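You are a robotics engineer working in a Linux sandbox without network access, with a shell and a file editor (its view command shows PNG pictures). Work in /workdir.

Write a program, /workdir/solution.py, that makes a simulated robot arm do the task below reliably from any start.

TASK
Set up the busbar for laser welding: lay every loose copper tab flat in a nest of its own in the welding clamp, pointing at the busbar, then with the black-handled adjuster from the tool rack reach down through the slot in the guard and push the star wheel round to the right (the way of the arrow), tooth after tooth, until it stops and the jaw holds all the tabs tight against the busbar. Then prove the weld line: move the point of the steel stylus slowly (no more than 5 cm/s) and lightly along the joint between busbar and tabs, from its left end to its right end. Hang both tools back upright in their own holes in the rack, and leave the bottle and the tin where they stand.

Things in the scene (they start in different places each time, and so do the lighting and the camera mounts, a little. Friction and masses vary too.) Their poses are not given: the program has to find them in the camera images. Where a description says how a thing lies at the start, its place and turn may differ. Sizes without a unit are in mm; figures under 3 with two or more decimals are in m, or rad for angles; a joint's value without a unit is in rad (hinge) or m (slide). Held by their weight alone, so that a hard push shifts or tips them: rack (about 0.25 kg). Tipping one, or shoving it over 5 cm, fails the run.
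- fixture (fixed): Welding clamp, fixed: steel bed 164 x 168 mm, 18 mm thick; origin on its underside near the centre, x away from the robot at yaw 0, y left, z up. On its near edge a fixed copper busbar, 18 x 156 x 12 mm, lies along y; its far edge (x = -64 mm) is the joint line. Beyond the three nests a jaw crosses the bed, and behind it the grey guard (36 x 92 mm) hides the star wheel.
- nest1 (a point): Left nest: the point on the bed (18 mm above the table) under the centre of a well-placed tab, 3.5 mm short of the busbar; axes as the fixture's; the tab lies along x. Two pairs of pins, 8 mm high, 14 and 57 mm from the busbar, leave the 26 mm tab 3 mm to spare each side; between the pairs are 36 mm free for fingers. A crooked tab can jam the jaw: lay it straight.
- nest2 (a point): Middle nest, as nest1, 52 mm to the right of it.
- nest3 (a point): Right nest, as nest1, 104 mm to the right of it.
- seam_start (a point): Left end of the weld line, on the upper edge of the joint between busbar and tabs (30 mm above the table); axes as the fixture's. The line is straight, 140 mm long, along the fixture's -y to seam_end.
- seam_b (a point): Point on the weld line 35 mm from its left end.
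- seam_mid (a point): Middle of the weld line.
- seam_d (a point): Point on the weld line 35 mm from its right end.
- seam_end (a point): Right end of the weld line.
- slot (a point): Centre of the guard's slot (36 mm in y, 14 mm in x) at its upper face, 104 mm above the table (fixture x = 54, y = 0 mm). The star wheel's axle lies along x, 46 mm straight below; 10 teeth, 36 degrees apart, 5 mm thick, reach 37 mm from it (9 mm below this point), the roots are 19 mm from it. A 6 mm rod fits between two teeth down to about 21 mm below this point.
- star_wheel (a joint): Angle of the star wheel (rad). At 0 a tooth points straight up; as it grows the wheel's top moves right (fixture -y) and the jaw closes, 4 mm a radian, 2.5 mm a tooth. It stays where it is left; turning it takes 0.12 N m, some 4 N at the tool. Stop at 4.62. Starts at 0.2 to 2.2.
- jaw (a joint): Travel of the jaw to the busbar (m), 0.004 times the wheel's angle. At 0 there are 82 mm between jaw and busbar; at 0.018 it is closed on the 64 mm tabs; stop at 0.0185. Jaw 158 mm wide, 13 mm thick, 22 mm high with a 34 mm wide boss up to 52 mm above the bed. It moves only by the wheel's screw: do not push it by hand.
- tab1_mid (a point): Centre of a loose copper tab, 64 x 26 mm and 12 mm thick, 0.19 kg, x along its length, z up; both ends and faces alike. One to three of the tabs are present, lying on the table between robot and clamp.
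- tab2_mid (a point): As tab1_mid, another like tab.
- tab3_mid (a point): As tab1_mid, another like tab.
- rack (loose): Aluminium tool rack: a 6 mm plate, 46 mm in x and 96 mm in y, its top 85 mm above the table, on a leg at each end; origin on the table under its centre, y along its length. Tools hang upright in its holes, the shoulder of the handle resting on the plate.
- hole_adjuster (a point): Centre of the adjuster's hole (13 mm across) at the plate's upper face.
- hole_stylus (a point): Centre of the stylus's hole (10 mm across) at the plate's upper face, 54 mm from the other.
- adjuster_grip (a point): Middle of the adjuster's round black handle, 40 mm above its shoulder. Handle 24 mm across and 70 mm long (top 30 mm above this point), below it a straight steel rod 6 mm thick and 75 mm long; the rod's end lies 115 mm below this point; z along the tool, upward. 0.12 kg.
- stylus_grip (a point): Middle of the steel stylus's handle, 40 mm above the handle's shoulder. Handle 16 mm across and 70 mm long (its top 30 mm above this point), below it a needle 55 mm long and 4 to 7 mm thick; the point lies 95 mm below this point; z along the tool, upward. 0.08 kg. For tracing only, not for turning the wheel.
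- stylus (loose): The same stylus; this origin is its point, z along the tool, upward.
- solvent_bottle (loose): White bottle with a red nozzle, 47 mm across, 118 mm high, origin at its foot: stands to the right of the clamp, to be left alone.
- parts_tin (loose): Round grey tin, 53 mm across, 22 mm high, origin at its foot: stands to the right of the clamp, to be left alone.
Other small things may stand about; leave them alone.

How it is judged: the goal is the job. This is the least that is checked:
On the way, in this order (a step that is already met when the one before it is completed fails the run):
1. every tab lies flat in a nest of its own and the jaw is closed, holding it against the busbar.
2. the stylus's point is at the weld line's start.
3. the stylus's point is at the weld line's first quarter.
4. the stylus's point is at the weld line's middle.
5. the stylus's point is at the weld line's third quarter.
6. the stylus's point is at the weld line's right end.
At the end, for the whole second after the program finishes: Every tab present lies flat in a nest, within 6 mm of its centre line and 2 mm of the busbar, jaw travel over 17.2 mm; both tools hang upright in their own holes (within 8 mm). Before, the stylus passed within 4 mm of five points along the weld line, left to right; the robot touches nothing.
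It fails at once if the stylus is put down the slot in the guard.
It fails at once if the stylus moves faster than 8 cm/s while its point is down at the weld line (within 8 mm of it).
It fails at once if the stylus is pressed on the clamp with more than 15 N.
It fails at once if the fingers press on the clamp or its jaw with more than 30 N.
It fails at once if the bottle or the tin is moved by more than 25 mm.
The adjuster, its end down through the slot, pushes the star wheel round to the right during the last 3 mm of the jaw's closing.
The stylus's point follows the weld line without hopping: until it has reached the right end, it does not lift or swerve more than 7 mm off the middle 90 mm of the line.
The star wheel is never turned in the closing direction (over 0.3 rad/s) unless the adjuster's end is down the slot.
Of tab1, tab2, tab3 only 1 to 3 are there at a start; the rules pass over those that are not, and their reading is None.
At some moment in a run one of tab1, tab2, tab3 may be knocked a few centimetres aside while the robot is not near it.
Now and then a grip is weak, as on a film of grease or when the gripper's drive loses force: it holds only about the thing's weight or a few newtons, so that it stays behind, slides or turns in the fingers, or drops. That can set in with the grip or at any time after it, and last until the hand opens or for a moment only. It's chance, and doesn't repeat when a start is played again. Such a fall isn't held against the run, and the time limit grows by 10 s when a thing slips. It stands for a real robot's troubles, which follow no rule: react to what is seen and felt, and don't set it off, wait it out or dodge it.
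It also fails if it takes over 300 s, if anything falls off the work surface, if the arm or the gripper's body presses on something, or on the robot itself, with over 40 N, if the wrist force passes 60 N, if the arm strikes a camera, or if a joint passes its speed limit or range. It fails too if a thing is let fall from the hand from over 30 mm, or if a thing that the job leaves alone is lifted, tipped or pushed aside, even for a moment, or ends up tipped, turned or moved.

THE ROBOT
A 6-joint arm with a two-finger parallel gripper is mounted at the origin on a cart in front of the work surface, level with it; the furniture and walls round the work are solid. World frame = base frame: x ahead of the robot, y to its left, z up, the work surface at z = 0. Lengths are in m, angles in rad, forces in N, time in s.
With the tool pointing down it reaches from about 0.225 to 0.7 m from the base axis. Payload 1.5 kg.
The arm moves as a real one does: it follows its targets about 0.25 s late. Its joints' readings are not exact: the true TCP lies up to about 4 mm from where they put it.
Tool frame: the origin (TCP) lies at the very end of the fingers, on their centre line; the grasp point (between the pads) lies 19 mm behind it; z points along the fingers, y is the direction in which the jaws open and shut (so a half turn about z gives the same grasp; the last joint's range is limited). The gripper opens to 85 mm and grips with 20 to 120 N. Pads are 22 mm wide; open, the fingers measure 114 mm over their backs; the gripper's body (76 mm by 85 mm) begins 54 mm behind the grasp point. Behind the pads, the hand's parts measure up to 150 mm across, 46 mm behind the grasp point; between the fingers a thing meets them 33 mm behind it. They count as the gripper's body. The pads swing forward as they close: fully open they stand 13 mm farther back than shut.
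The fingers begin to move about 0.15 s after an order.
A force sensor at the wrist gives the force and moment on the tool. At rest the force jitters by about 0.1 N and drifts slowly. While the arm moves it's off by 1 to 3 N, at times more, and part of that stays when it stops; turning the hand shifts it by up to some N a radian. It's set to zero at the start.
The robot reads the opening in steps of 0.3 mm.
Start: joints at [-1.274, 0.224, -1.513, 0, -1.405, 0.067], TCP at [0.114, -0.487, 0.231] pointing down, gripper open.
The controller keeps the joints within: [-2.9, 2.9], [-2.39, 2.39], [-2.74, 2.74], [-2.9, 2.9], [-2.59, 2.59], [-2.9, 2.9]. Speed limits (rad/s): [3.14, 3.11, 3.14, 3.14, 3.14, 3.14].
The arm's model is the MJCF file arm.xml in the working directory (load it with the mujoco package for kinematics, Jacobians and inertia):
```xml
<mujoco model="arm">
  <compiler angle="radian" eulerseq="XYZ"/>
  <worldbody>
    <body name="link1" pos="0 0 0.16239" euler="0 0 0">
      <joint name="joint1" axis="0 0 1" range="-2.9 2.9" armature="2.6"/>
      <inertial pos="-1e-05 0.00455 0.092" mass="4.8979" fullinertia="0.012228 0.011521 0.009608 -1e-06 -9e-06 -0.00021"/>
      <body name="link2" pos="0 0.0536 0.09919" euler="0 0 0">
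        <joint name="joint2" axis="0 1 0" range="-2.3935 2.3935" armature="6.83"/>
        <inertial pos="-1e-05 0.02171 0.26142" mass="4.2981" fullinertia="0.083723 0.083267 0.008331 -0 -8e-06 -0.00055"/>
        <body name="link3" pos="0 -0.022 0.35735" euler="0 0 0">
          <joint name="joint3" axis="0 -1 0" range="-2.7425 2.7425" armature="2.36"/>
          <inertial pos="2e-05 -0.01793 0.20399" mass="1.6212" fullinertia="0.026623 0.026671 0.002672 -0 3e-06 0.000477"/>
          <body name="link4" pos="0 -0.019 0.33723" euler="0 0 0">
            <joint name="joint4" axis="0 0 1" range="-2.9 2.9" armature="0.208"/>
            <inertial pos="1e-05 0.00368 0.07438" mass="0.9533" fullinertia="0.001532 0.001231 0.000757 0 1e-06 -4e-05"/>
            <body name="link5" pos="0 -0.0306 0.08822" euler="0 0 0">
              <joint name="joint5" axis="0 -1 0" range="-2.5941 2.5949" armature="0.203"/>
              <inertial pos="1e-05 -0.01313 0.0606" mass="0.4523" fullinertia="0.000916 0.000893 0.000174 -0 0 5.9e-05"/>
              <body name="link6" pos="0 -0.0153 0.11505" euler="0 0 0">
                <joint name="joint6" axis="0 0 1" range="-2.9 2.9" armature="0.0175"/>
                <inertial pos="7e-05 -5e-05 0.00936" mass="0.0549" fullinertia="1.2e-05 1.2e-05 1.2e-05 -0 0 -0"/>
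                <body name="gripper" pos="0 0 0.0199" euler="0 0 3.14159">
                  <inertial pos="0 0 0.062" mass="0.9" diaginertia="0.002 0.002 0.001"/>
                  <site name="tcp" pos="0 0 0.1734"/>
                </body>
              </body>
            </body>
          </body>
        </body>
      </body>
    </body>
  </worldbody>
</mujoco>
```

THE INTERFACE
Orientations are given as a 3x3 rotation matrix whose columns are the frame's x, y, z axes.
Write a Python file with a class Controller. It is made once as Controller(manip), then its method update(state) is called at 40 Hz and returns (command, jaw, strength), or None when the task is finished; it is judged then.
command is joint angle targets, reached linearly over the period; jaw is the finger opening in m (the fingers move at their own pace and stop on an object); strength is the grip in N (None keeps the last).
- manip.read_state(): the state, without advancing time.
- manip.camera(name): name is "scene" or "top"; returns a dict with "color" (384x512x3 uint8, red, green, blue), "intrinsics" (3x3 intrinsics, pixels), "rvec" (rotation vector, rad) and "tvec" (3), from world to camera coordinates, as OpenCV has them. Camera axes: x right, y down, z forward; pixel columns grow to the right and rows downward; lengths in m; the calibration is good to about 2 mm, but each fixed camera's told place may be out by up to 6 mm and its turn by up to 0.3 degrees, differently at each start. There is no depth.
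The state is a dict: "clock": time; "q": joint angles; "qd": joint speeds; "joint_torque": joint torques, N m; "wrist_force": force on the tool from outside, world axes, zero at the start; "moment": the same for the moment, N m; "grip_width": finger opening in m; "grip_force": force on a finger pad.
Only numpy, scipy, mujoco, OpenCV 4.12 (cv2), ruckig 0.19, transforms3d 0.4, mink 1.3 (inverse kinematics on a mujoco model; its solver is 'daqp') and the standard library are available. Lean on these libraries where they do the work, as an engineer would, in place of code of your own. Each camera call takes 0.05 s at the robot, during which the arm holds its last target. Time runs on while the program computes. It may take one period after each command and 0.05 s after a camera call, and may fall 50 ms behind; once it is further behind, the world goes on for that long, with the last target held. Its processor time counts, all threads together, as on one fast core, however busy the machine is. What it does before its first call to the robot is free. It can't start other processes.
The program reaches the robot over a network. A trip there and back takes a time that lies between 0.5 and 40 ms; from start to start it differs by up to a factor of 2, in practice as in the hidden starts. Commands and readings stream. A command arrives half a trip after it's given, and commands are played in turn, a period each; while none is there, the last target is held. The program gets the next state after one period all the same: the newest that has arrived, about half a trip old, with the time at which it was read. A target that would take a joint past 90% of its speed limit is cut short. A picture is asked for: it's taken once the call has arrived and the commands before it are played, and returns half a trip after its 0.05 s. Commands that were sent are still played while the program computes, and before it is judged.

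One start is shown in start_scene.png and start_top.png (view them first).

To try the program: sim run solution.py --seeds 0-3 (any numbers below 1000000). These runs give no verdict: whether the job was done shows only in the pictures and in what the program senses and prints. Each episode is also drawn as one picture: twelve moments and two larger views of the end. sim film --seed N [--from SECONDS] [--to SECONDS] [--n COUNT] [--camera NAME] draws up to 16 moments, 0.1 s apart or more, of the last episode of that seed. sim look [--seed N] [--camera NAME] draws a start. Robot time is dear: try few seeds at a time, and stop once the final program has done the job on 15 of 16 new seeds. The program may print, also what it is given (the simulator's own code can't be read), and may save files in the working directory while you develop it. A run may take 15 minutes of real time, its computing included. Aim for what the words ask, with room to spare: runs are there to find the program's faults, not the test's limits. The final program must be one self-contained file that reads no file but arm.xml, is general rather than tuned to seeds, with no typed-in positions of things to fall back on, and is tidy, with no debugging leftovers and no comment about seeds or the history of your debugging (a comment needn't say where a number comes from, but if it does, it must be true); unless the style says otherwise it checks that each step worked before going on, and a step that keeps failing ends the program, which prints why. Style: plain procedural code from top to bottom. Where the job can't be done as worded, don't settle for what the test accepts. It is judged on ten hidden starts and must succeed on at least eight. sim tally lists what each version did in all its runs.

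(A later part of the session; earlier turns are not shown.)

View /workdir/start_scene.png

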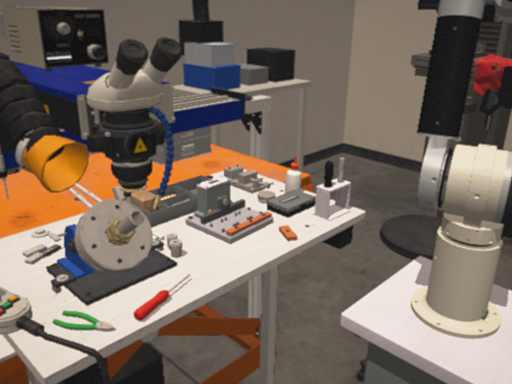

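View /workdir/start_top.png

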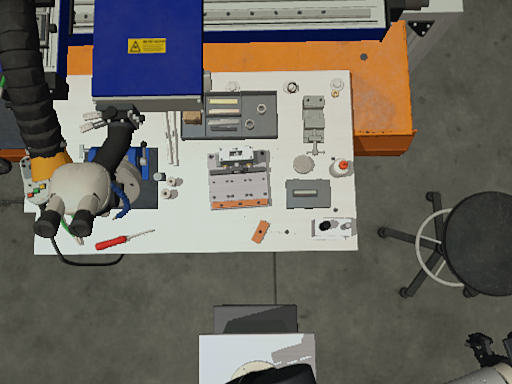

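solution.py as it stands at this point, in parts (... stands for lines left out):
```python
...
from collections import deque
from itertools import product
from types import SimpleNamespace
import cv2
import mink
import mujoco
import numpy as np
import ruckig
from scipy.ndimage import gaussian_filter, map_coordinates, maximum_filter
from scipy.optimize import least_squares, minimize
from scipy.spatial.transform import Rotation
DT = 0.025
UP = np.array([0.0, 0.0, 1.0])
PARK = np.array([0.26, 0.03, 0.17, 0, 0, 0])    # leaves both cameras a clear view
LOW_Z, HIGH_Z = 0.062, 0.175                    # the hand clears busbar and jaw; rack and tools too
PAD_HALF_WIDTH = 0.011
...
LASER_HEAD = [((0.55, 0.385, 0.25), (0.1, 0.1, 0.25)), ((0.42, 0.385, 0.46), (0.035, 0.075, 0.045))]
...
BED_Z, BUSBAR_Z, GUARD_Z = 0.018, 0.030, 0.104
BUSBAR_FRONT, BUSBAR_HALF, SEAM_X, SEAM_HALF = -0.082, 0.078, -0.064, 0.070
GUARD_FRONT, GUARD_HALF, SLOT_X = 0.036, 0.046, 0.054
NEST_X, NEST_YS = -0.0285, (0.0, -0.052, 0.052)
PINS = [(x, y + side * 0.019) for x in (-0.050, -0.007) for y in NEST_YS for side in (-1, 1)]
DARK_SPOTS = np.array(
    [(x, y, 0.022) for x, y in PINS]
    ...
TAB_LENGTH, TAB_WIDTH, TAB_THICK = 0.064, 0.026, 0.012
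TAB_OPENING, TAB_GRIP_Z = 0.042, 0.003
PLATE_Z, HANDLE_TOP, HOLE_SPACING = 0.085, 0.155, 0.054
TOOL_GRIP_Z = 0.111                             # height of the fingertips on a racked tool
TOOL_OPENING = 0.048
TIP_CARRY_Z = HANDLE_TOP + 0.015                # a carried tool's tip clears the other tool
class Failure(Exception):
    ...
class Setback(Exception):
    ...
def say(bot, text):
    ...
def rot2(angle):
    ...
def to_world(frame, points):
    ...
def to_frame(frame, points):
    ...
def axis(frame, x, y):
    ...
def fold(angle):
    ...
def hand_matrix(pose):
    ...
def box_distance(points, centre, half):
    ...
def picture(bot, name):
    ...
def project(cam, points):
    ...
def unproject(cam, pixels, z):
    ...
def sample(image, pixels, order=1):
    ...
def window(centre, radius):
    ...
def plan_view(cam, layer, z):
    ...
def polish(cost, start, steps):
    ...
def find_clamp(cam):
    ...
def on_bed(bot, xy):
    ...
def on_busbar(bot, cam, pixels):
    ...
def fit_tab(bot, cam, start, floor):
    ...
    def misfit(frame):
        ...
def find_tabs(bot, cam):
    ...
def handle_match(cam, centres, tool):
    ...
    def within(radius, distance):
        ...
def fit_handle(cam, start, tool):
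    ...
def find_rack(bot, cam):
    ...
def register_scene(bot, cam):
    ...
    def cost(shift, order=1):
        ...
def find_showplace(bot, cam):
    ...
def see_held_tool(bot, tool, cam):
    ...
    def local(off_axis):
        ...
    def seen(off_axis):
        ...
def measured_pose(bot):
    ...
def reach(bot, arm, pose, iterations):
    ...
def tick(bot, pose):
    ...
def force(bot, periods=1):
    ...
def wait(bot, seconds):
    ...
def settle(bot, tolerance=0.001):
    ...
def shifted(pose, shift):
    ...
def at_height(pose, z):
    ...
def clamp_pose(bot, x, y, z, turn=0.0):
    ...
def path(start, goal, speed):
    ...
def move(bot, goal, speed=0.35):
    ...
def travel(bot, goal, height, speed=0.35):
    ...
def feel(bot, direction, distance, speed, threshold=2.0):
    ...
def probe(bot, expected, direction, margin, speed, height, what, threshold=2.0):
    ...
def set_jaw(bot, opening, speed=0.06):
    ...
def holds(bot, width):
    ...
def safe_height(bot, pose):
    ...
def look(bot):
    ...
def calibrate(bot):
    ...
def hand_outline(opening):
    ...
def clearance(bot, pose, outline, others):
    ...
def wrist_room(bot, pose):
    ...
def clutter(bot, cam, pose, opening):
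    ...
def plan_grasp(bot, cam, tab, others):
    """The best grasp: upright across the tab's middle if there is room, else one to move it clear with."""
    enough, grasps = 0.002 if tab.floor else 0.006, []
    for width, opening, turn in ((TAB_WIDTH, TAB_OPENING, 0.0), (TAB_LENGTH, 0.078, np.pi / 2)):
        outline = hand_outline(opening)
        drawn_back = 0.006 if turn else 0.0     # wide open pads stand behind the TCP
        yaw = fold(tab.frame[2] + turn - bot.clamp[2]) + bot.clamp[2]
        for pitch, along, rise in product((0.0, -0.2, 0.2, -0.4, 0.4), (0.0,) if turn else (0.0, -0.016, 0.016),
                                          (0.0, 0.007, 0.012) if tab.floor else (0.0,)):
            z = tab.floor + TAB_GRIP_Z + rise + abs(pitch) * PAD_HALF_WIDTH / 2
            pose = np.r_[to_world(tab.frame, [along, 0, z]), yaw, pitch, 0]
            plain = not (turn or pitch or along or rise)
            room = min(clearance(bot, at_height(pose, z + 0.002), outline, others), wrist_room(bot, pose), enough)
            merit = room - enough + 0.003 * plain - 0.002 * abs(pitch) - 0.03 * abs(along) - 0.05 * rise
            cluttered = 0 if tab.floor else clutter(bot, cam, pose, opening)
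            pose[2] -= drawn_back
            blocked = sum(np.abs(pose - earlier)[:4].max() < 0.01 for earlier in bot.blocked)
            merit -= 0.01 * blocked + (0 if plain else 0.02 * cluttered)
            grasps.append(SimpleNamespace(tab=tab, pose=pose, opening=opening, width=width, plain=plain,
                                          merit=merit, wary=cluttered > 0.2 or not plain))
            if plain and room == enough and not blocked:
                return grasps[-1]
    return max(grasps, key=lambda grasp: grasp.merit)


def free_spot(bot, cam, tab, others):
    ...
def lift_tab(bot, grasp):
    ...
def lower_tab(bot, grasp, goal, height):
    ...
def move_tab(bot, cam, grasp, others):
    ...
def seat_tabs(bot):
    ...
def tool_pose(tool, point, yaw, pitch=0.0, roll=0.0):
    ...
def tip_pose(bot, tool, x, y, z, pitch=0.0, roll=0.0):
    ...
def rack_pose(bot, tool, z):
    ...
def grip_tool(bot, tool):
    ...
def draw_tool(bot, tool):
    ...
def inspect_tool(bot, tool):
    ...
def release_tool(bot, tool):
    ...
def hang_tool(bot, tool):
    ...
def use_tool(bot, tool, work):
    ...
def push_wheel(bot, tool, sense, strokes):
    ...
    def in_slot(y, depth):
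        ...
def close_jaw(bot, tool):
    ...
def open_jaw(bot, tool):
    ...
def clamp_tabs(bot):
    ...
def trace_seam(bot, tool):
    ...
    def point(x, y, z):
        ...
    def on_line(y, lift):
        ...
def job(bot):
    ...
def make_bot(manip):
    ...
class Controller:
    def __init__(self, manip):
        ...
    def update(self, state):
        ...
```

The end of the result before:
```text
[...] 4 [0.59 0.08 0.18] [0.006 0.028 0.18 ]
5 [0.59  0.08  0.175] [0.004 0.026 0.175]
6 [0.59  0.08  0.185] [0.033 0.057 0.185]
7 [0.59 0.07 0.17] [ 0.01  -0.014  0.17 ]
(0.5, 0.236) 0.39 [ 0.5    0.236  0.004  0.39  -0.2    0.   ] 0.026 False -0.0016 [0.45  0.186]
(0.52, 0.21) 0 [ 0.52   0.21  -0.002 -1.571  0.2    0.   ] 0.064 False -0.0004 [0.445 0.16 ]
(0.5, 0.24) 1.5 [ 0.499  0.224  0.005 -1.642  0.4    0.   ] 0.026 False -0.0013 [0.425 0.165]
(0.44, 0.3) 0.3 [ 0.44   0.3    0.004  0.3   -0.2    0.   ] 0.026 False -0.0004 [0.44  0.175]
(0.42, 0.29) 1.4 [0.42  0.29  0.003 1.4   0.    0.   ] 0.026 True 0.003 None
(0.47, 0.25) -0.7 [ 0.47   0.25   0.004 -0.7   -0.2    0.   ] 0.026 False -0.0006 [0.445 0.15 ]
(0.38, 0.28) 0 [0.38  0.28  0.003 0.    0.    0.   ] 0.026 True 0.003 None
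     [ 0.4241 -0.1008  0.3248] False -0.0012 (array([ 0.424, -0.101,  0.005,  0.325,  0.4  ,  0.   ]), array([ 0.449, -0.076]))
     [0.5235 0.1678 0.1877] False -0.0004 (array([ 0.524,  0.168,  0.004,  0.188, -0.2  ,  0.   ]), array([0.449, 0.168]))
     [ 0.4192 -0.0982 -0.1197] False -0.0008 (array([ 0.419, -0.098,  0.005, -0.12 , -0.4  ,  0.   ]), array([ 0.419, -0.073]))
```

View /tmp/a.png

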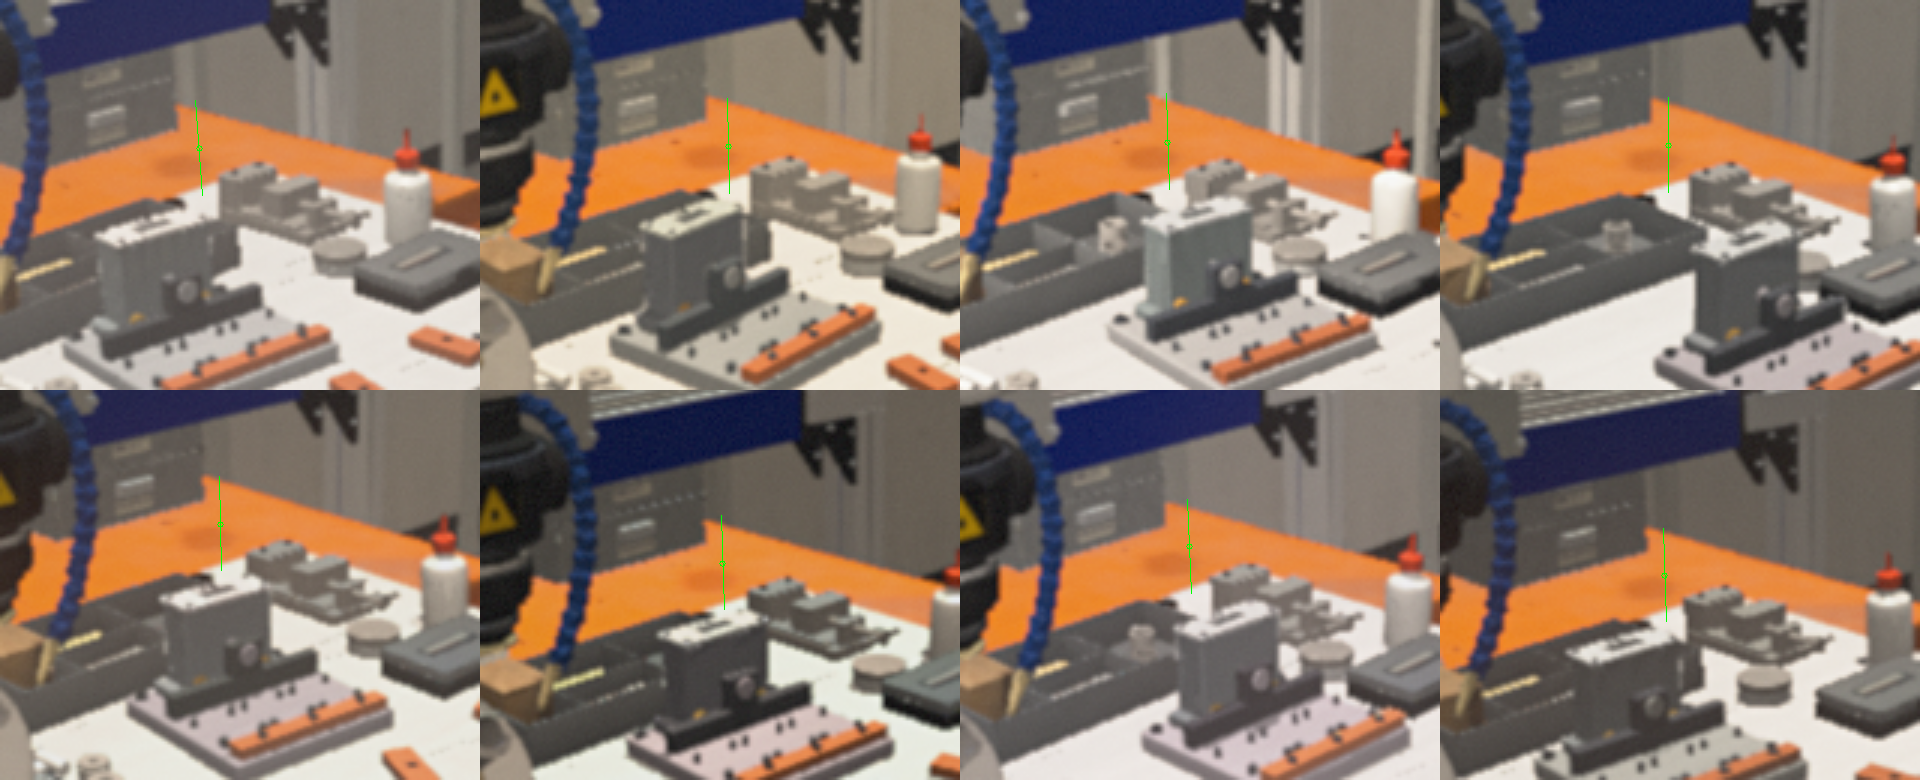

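```bash
cd /workdir; sed -i 's|abs(pitch) \* PAD_HALF_WIDTH / 2|0.7 * abs(pitch) * PAD_HALF_WIDTH|' solution.py; mkdir -p data/old; mv data/r*.pkl data/old; cat solution.py dev/wrap.py > dev/run.py; time sim run dev/run.py --seeds 8,12,16-21
```

```text
seed 8: ran (194.81 s, 2.36 s of it while the program computed)
  peaks (forces smoothed over 0.04 s; joint_speed as a share of its limit): {'wrist_N': 16.07, 'joint_speed': 0.83}
  printed:
       0.0 s     [([-152.8, -164.0], -10.8), ([-142.2, 3.6], -62.0), ([-129.2, 103.1], 60.4)]
      23.1 s  arm and camera differ by [-0.   5.2 -0.4] mm and 0.27 degrees
      25.1 s     [([-152.8, -164.0], -10.9), ([-142.2, 3.6], -62.0), ([-118.9, 177.2], 60.1)]
      25.1 s  0 of 3 tabs seated
      39.1 s     [([-152.8, -164.0], -10.9), ([-28.3, 0.2], -0.0), ([-118.9, 177.2], 60.1)]
      39.1 s  1 of 3 tabs seated
      53.9 s     [([-29.7, -51.8], 0.1), ([-152.8, -164.0], -10.8), ([-28.1, 0.2], -0.0)]
      53.9 s  2 of 3 tabs seated
      69.5 s     [([-29.7, -51.8], 0.1), ([-28.3, 0.2], -0.0), ([-149.7, -138.9], -11.0)]
      69.5 s  2 of 3 tabs seated
      84.2 s     [([-29.7, -51.8], 0.1), ([-28.6, 52.3], 0.3), ([-28.3, 0.2], -0.0)]
      84.2 s  3 of 3 tabs seated
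      93.8 s     inspect [-0.8 -0.   1.1] tilt 2 score 1.66
     132.8 s  the wheel has stopped, in stroke 6
     135.2 s     inspect [-0.4 -0.   2.1] tilt -3 score 1.68
                handle [-0.4 -0.1] 0.91
     148.0 s     [([-32.8, -51.8], 0.0), ([-32.6, 0.4], -0.4), ([-32.0, 52.3], 0.3)]
     148.0 s  gaps between seated tabs and busbar: [-0.8 -0.6 -0. ] mm
     157.5 s     inspect [ 1.  0. -3.] tilt 0 score 1.27
     178.9 s  weld line traced with 1.7 N, at most 2.8 N
     181.1 s     inspect [ 1.7  0.  -6.9] tilt 4 score 1.25
                handle [-0.4 -0.5] 0.94
     193.4 s  done
    /workdir/data/r602_759.pkl
seed 12: ran (188.28 s, 2.33 s of it while the program computed)
  peaks (forces smoothed over 0.04 s; joint_speed as a share of its limit): {'wrist_N': 14.95, 'joint_speed': 0.81}
  printed:
       0.0 s     [([-154.6, 114.1], 27.0), ([-150.5, -67.3], -2.5), ([-151.1, -185.9], -86.7)]
      22.3 s  arm and camera differ by [-1.2 -0.6 -0.5] mm and 0.59 degrees
      24.2 s     [([-90.8, 127.0], 27.5), ([-150.5, -67.3], -2.5), ([-151.1, -185.9], -86.7)]
      24.2 s  0 of 3 tabs seated
      37.7 s     [([-90.8, 127.0], 27.5), ([-29.2, 0.1], -0.0), ([-151.1, -185.9], -86.7)]
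      37.7 s  1 of 3 tabs seated
      53.9 s     [([-90.8, 127.0], 27.5), ([-29.1, -52.0], 0.2), ([-29.2, 0.1], 0.0)]
      53.9 s  2 of 3 tabs seated
      68.5 s     [([-136.8, 72.9], 27.5), ([-29.1, -52.0], 0.3), ([-29.2, 0.1], 0.0)]
      68.5 s  2 of 3 tabs seated
      82.4 s     [([-28.7, 52.2], -0.2), ([-29.1, -52.0], 0.2), ([-29.2, 0.1], 0.0)]
      82.4 s  3 of 3 tabs seated
      92.0 s     inspect [0.2 0.  2. ] tilt 2 score 1.70
     125.7 s  the wheel has stopped, in stroke 5
     128.2 s     inspect [-0.8 -0.   2.1] tilt 2 score 1.73
                handle [ 0.1 -0. ] 0.91
     141.1 s     [([-31.8, 52.2], 0.0), ([-32.0, 0.1], 0.1), ([-31.7, -52.0], -0.1)]
     141.1 s  gaps between seated tabs and busbar: [0.2 0.  0.3] mm
     150.6 s     inspect [-0. -0. -1.] tilt 0 score 1.42
     172.2 s  weld line traced with 1.7 N, at most 2.7 N
     174.5 s     inspect [ 0.3  0.  -1. ] tilt 2 score 1.43
                handle [ 0.6 -0.5] 0.92
     186.9 s  done
    /workdir/data/r811_025.pkl
seed 16: ran (182.12 s, 2.49 s of it while the program computed)
  peaks (forces smoothed over 0.04 s; joint_speed as a share of its limit): {'wrist_N': 14.83, 'joint_speed': 0.86}
  printed:
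       0.0 s     [([-149.0, -79.2], -36.9), ([-150.7, 38.2], -63.1), ([-154.6, -172.1], -32.2)]
      24.2 s  arm and camera differ by [ 2.6  8.1 -0.4] mm and 0.32 degrees
      26.2 s     [([-149.0, -79.2], -36.9), ([-150.7, 38.2], -63.1), ([-154.6, -172.1], -32.2)]
      26.2 s  0 of 3 tabs seated
      40.4 s     [([-149.0, -79.2], -36.9), ([-28.0, 0.4], 0.2), ([-154.6, -172.1], -32.2)]
      40.4 s  1 of 3 tabs seated
      45.7 s  the grip on the tab is failing
      48.6 s     [([-151.9, -82.7], -36.8), ([-154.6, -172.0], -32.2), ([-27.9, 0.4], 0.2)]
      48.6 s  1 of 3 tabs seated
      62.4 s     [([-154.6, -172.1], -32.2), ([-28.0, 0.4], 0.2), ([-28.3, -51.8], 0.0)]
      62.4 s  2 of 3 tabs seated
      77.3 s     [([-28.8, 52.4], -0.3), ([-27.9, 0.4], 0.2), ([-28.3, -51.8], 0.1)]
      77.3 s  3 of 3 tabs seated
      87.1 s     inspect [-3.2 -0.   1. ] tilt -2 score 1.70
     119.0 s  the wheel has stopped, in stroke 5
     121.5 s     inspect [-1.7 -0.   1.3] tilt 3 score 1.71
                handle [0.4 0. ] 0.89
     134.4 s     [([-31.0, 0.3], 0.3), ([-31.9, 52.5], -0.3), ([-31.2, -51.8], -0.0)]
     134.4 s  gaps between seated tabs and busbar: [1.  0.1 0.8] mm
     144.1 s     inspect [-1. -0. -3.] tilt 0 score 1.39
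     165.9 s  weld line traced with 1.9 N, at most 2.7 N
     168.2 s     inspect [-0.5 -0.  -2.9] tilt 2 score 1.44
                handle [0.5 0.5] 0.86
     180.7 s  done
    /workdir/data/r762_757.pkl
seed 17: ran (189.2 s, 2.95 s of it while the program computed)
  peaks (forces smoothed over 0.04 s; joint_speed as a share of its limit): {'wrist_N': 20.21, 'joint_speed': 0.85}
  printed:
       0.0 s     [([-139.2, 95.5], -61.8), ([-154.8, -136.8], -16.1)]
      24.6 s  arm and camera differ by [ 5.6  0.3 -0.4] mm and 0.21 degrees
      26.6 s     [([-139.2, 95.5], -61.8), ([-154.8, -136.8], -16.1)]
      26.6 s  0 of 2 tabs seated
      41.0 s     [([-154.8, -136.8], -16.1), ([-27.1, 0.2], -1.1)]
      41.0 s  1 of 2 tabs seated
      55.5 s     [([-31.2, -51.4], 0.2), ([-27.1, 0.2], -1.1)]
      55.5 s  2 of 2 tabs seated
      60.8 s  the grip on the adjuster is failing
                handle [ 1.9 -0.4] 0.88
      70.9 s  the grip on the adjuster is failing
                handle [ 1.8 -1.1] 0.89
      85.7 s     inspect [-2. -0.  2.] tilt 0 score 1.60
     126.5 s  the wheel has stopped, in stroke 7
     129.0 s     inspect [-3.4 -0.   2. ] tilt -3 score 1.69
                handle [-0.2 -1. ] 0.88
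     141.9 s     [([-31.2, -51.5], 0.1), ([-30.9, 0.2], -0.6)]
     141.9 s  gaps between seated tabs and busbar: [0.8 1.1] mm
     151.4 s     inspect [-0.5 -0.  -4. ] tilt 2 score 1.34
     173.2 s  weld line traced with 1.8 N, at most 2.7 N
     175.4 s     inspect [-0.5 -0.  -2. ] tilt 0 score 1.32
                handle [-0.1  0.5] 0.83
     187.8 s  done
    /workdir/data/r758_989.pkl
seed 18: ran (185.87 s, 2.03 s of it while the program computed)
  peaks (forces smoothed over 0.04 s; joint_speed as a share of its limit): {'wrist_N': 14.2, 'joint_speed': 0.85}
  printed:
       0.0 s     [([-149.5, -55.3], -31.1), ([-158.9, 166.2], 40.4), ([-157.6, 29.9], -49.3)]
      22.1 s  arm and camera differ by [-1.2 -2.7 -0.4] mm and 0.11 degrees
      24.1 s     [([-158.9, 166.2], 40.4), ([-149.9, -56.2], -28.5), ([-177.7, -4.8], -41.7)]
      24.1 s  0 of 3 tabs seated
      38.5 s     [([-30.1, 0.0], -0.5), ([-149.9, -56.2], -28.5), ([-177.7, -4.8], -41.7)]
      38.5 s  1 of 3 tabs seated
      52.3 s     [([-30.1, 0.0], -0.5), ([-150.1, -56.7], -26.5), ([-28.7, -51.7], -0.3)]
      52.3 s  2 of 3 tabs seated
      66.0 s     [([-28.9, 51.9], -0.1), ([-30.1, 0.0], -0.5), ([-28.8, -51.7], -0.3)]
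      66.0 s  3 of 3 tabs seated
      75.6 s     inspect [-2.8 -0.   2.1] tilt 2 score 1.70
     122.9 s  the wheel has stopped, in stroke 8
     125.4 s     inspect [-3.8 -0.   2.1] tilt 2 score 1.69
                handle [ 0.4 -0.2] 0.91
     138.2 s     [([-31.9, 0.0], 0.3), ([-31.6, 51.8], -0.0), ([-31.8, -51.7], -0.1)]
     138.2 s  gaps between seated tabs and busbar: [0.1 0.4 0.2] mm
     147.8 s     inspect [-3.  -0.  -4.7] tilt 3 score 1.43
     169.8 s  weld line traced with 1.8 N, at most 2.6 N
     172.1 s     inspect [-0.3 -0.  -4.9] tilt 2 score 1.40
                handle [1.  1.5] 0.87
     184.5 s  done
    /workdir/data/r815_383.pkl
seed 19: ran (167.04 s, 1.89 s of it while the program computed)
  peaks (forces smoothed over 0.04 s; joint_speed as a share of its limit): {'wrist_N': 14.78, 'joint_speed': 0.85}
  printed:
       0.0 s     [([-134.1, -131.3], -4.7), ([-146.7, -13.9], -14.7)]
      21.9 s  arm and camera differ by [-2.8 -5.  -0.4] mm and 0.05 degrees
      23.9 s     [([-164.1, -150.2], -3.7), ([-146.7, -13.9], -14.7)]
      23.9 s  0 of 2 tabs seated
      37.4 s     [([-164.1, -150.2], -3.7), ([-29.1, 0.3], 0.5)]
      37.4 s  1 of 2 tabs seated
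      51.2 s     [([-28.5, -51.4], -0.2), ([-29.1, 0.3], 0.6)]
      51.2 s  2 of 2 tabs seated
      60.9 s     inspect [-2.2 -0.   1. ] tilt -2 score 1.61
      93.1 s  the wheel has stopped, in stroke 5
      95.6 s     inspect [-2.2 -0.   2. ] tilt -2 score 1.64
                handle [ 0.6 -0.1] 0.89
     108.5 s     [([-31.7, -51.4], 0.0), ([-31.6, 0.4], 0.1)]
     108.5 s  gaps between seated tabs and busbar: [0.3 0.4] mm
     113.8 s  the grip on the stylus is failing
                handle [ 0.7 -0.7] 0.84
     128.9 s     inspect [-0.5 -0.  -4. ] tilt 2 score 1.34
     150.9 s  weld line traced with 1.9 N, at most 3.0 N
     153.2 s     inspect [ 1.4 -0.  -3.7] tilt 4 score 1.32
                handle [0.7 1. ] 0.85
     165.7 s  done
    /workdir/data/r832_945.pkl
seed 20: ran (196.76 s, 2.62 s of it while the program computed)
  peaks (forces smoothed over 0.04 s; joint_speed as a share of its limit): {'wrist_N': 15.7, 'joint_speed': 0.86}
  printed:
       0.0 s     [([-145.5, 10.6], 0.6), ([-156.4, -66.7], 3.3), ([-105.8, 179.8], -12.9)]
      23.3 s  arm and camera differ by [ 0.7  8.  -0.4] mm and 0.26 degrees
      25.3 s     [([-145.4, 10.8], 0.1), ([-156.4, -66.7], 3.3), ([-105.8, 179.8], -12.9)]
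      25.3 s  0 of 3 tabs seated
      38.8 s     [([-28.9, -0.5], -0.9), ([-156.4, -66.7], 3.3), ([-105.7, 179.8], -13.0)]
      38.8 s  1 of 3 tabs seated
      52.5 s     [([-28.9, -0.5], -0.9), ([-28.5, -53.2], 0.2), ([-105.8, 179.8], -12.9)]
      52.5 s  2 of 3 tabs seated
      67.7 s     [([-28.9, -0.5], -0.9), ([-28.5, -53.2], 0.2), ([-130.3, 154.7], -12.9)]
      67.7 s  2 of 3 tabs seated
      81.5 s     [([-28.0, 51.7], 0.7), ([-28.9, -0.5], -0.9), ([-28.5, -53.2], 0.2)]
      81.5 s  3 of 3 tabs seated
      91.3 s     inspect [1. 0. 2.] tilt 0 score 1.68
     133.6 s  the wheel has stopped, in stroke 7
     136.1 s     inspect [0.8 0.  2.1] tilt -2 score 1.66
                handle [ 0.1 -0.2] 0.89
     149.1 s     [([-32.7, 51.6], 0.3), ([-32.8, -53.3], 0.2), ([-32.0, -0.5], -0.6)]
     149.1 s  gaps between seated tabs and busbar: [-0.7 -0.8 -0. ] mm
     159.1 s     inspect [1.4 0.  0.1] tilt -2 score 1.37
     180.6 s  weld line traced with 1.7 N, at most 3.0 N
     182.8 s     inspect [ 2.4  0.  -2. ] tilt 3 score 1.40
                handle [ 0.4 -2. ] 0.77
     195.4 s  done
    /workdir/data/r757_303.pkl
seed 21: ran (164.67 s, 1.82 s of it while the program computed)
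  peaks (forces smoothed over 0.04 s; joint_speed as a share of its limit): {'wrist_N': 15.13, 'joint_speed': 0.8}
  printed:
       0.0 s     [([-149.9, -92.7], -79.8), ([-158.0, 80.3], -17.9)]
      21.5 s  arm and camera differ by [-5.5 -3.7 -0.5] mm and 0.41 degrees
      23.5 s     [([-149.9, -92.7], -79.9), ([-158.0, 80.3], -18.0)]
      23.5 s  0 of 2 tabs seated
      37.2 s     [([-149.9, -92.7], -79.9), ([-27.0, 0.3], -0.1)]
      37.2 s  1 of 2 tabs seated
      52.8 s     [([-20.9, -1.8], -2.6), ([-28.6, -52.2], -0.4)]
      52.8 s  2 of 2 tabs seated
      62.4 s     inspect [-1. -0.  1.] tilt 0 score 1.67
     103.0 s  the wheel has stopped, in stroke 7
     105.5 s     inspect [-1. -0.  2.] tilt 0 score 1.67
                handle [-0.2 -0.2] 0.9
     118.1 s     [([-31.8, -52.2], -0.6), ([-32.0, -2.4], 0.2)]
     118.1 s  gaps between seated tabs and busbar: [0.2 0. ] mm
     127.5 s     inspect [-0. -0. -3.] tilt 0 score 1.46
     148.8 s  weld line traced with 1.9 N, at most 2.6 N
     151.1 s     inspect [-2.5 -0.  -4. ] tilt -2 score 1.41
                handle [ 0.  -2.3] 0.83
     163.3 s  done
    /workdir/data/r856_407.pkl
seed 8 drawn, picture: /workdir/pics/film_38_8.png
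seed 12 drawn, picture: /workdir/pics/film_38_12.png
seed 16 drawn, picture: /workdir/pics/film_38_16.png
seed 17 drawn, picture: /workdir/pics/film_38_17.png
seed 18 drawn, picture: /workdir/pics/film_38_18.png
seed 19 drawn, picture: /workdir/pics/film_38_19.png
seed 20 drawn, picture: /workdir/pics/film_38_20.png
seed 21 drawn, picture: /workdir/pics/film_38_21.png
8 run

real	13m9.017s
user	0m0.040s
sys	0m0.017s
```

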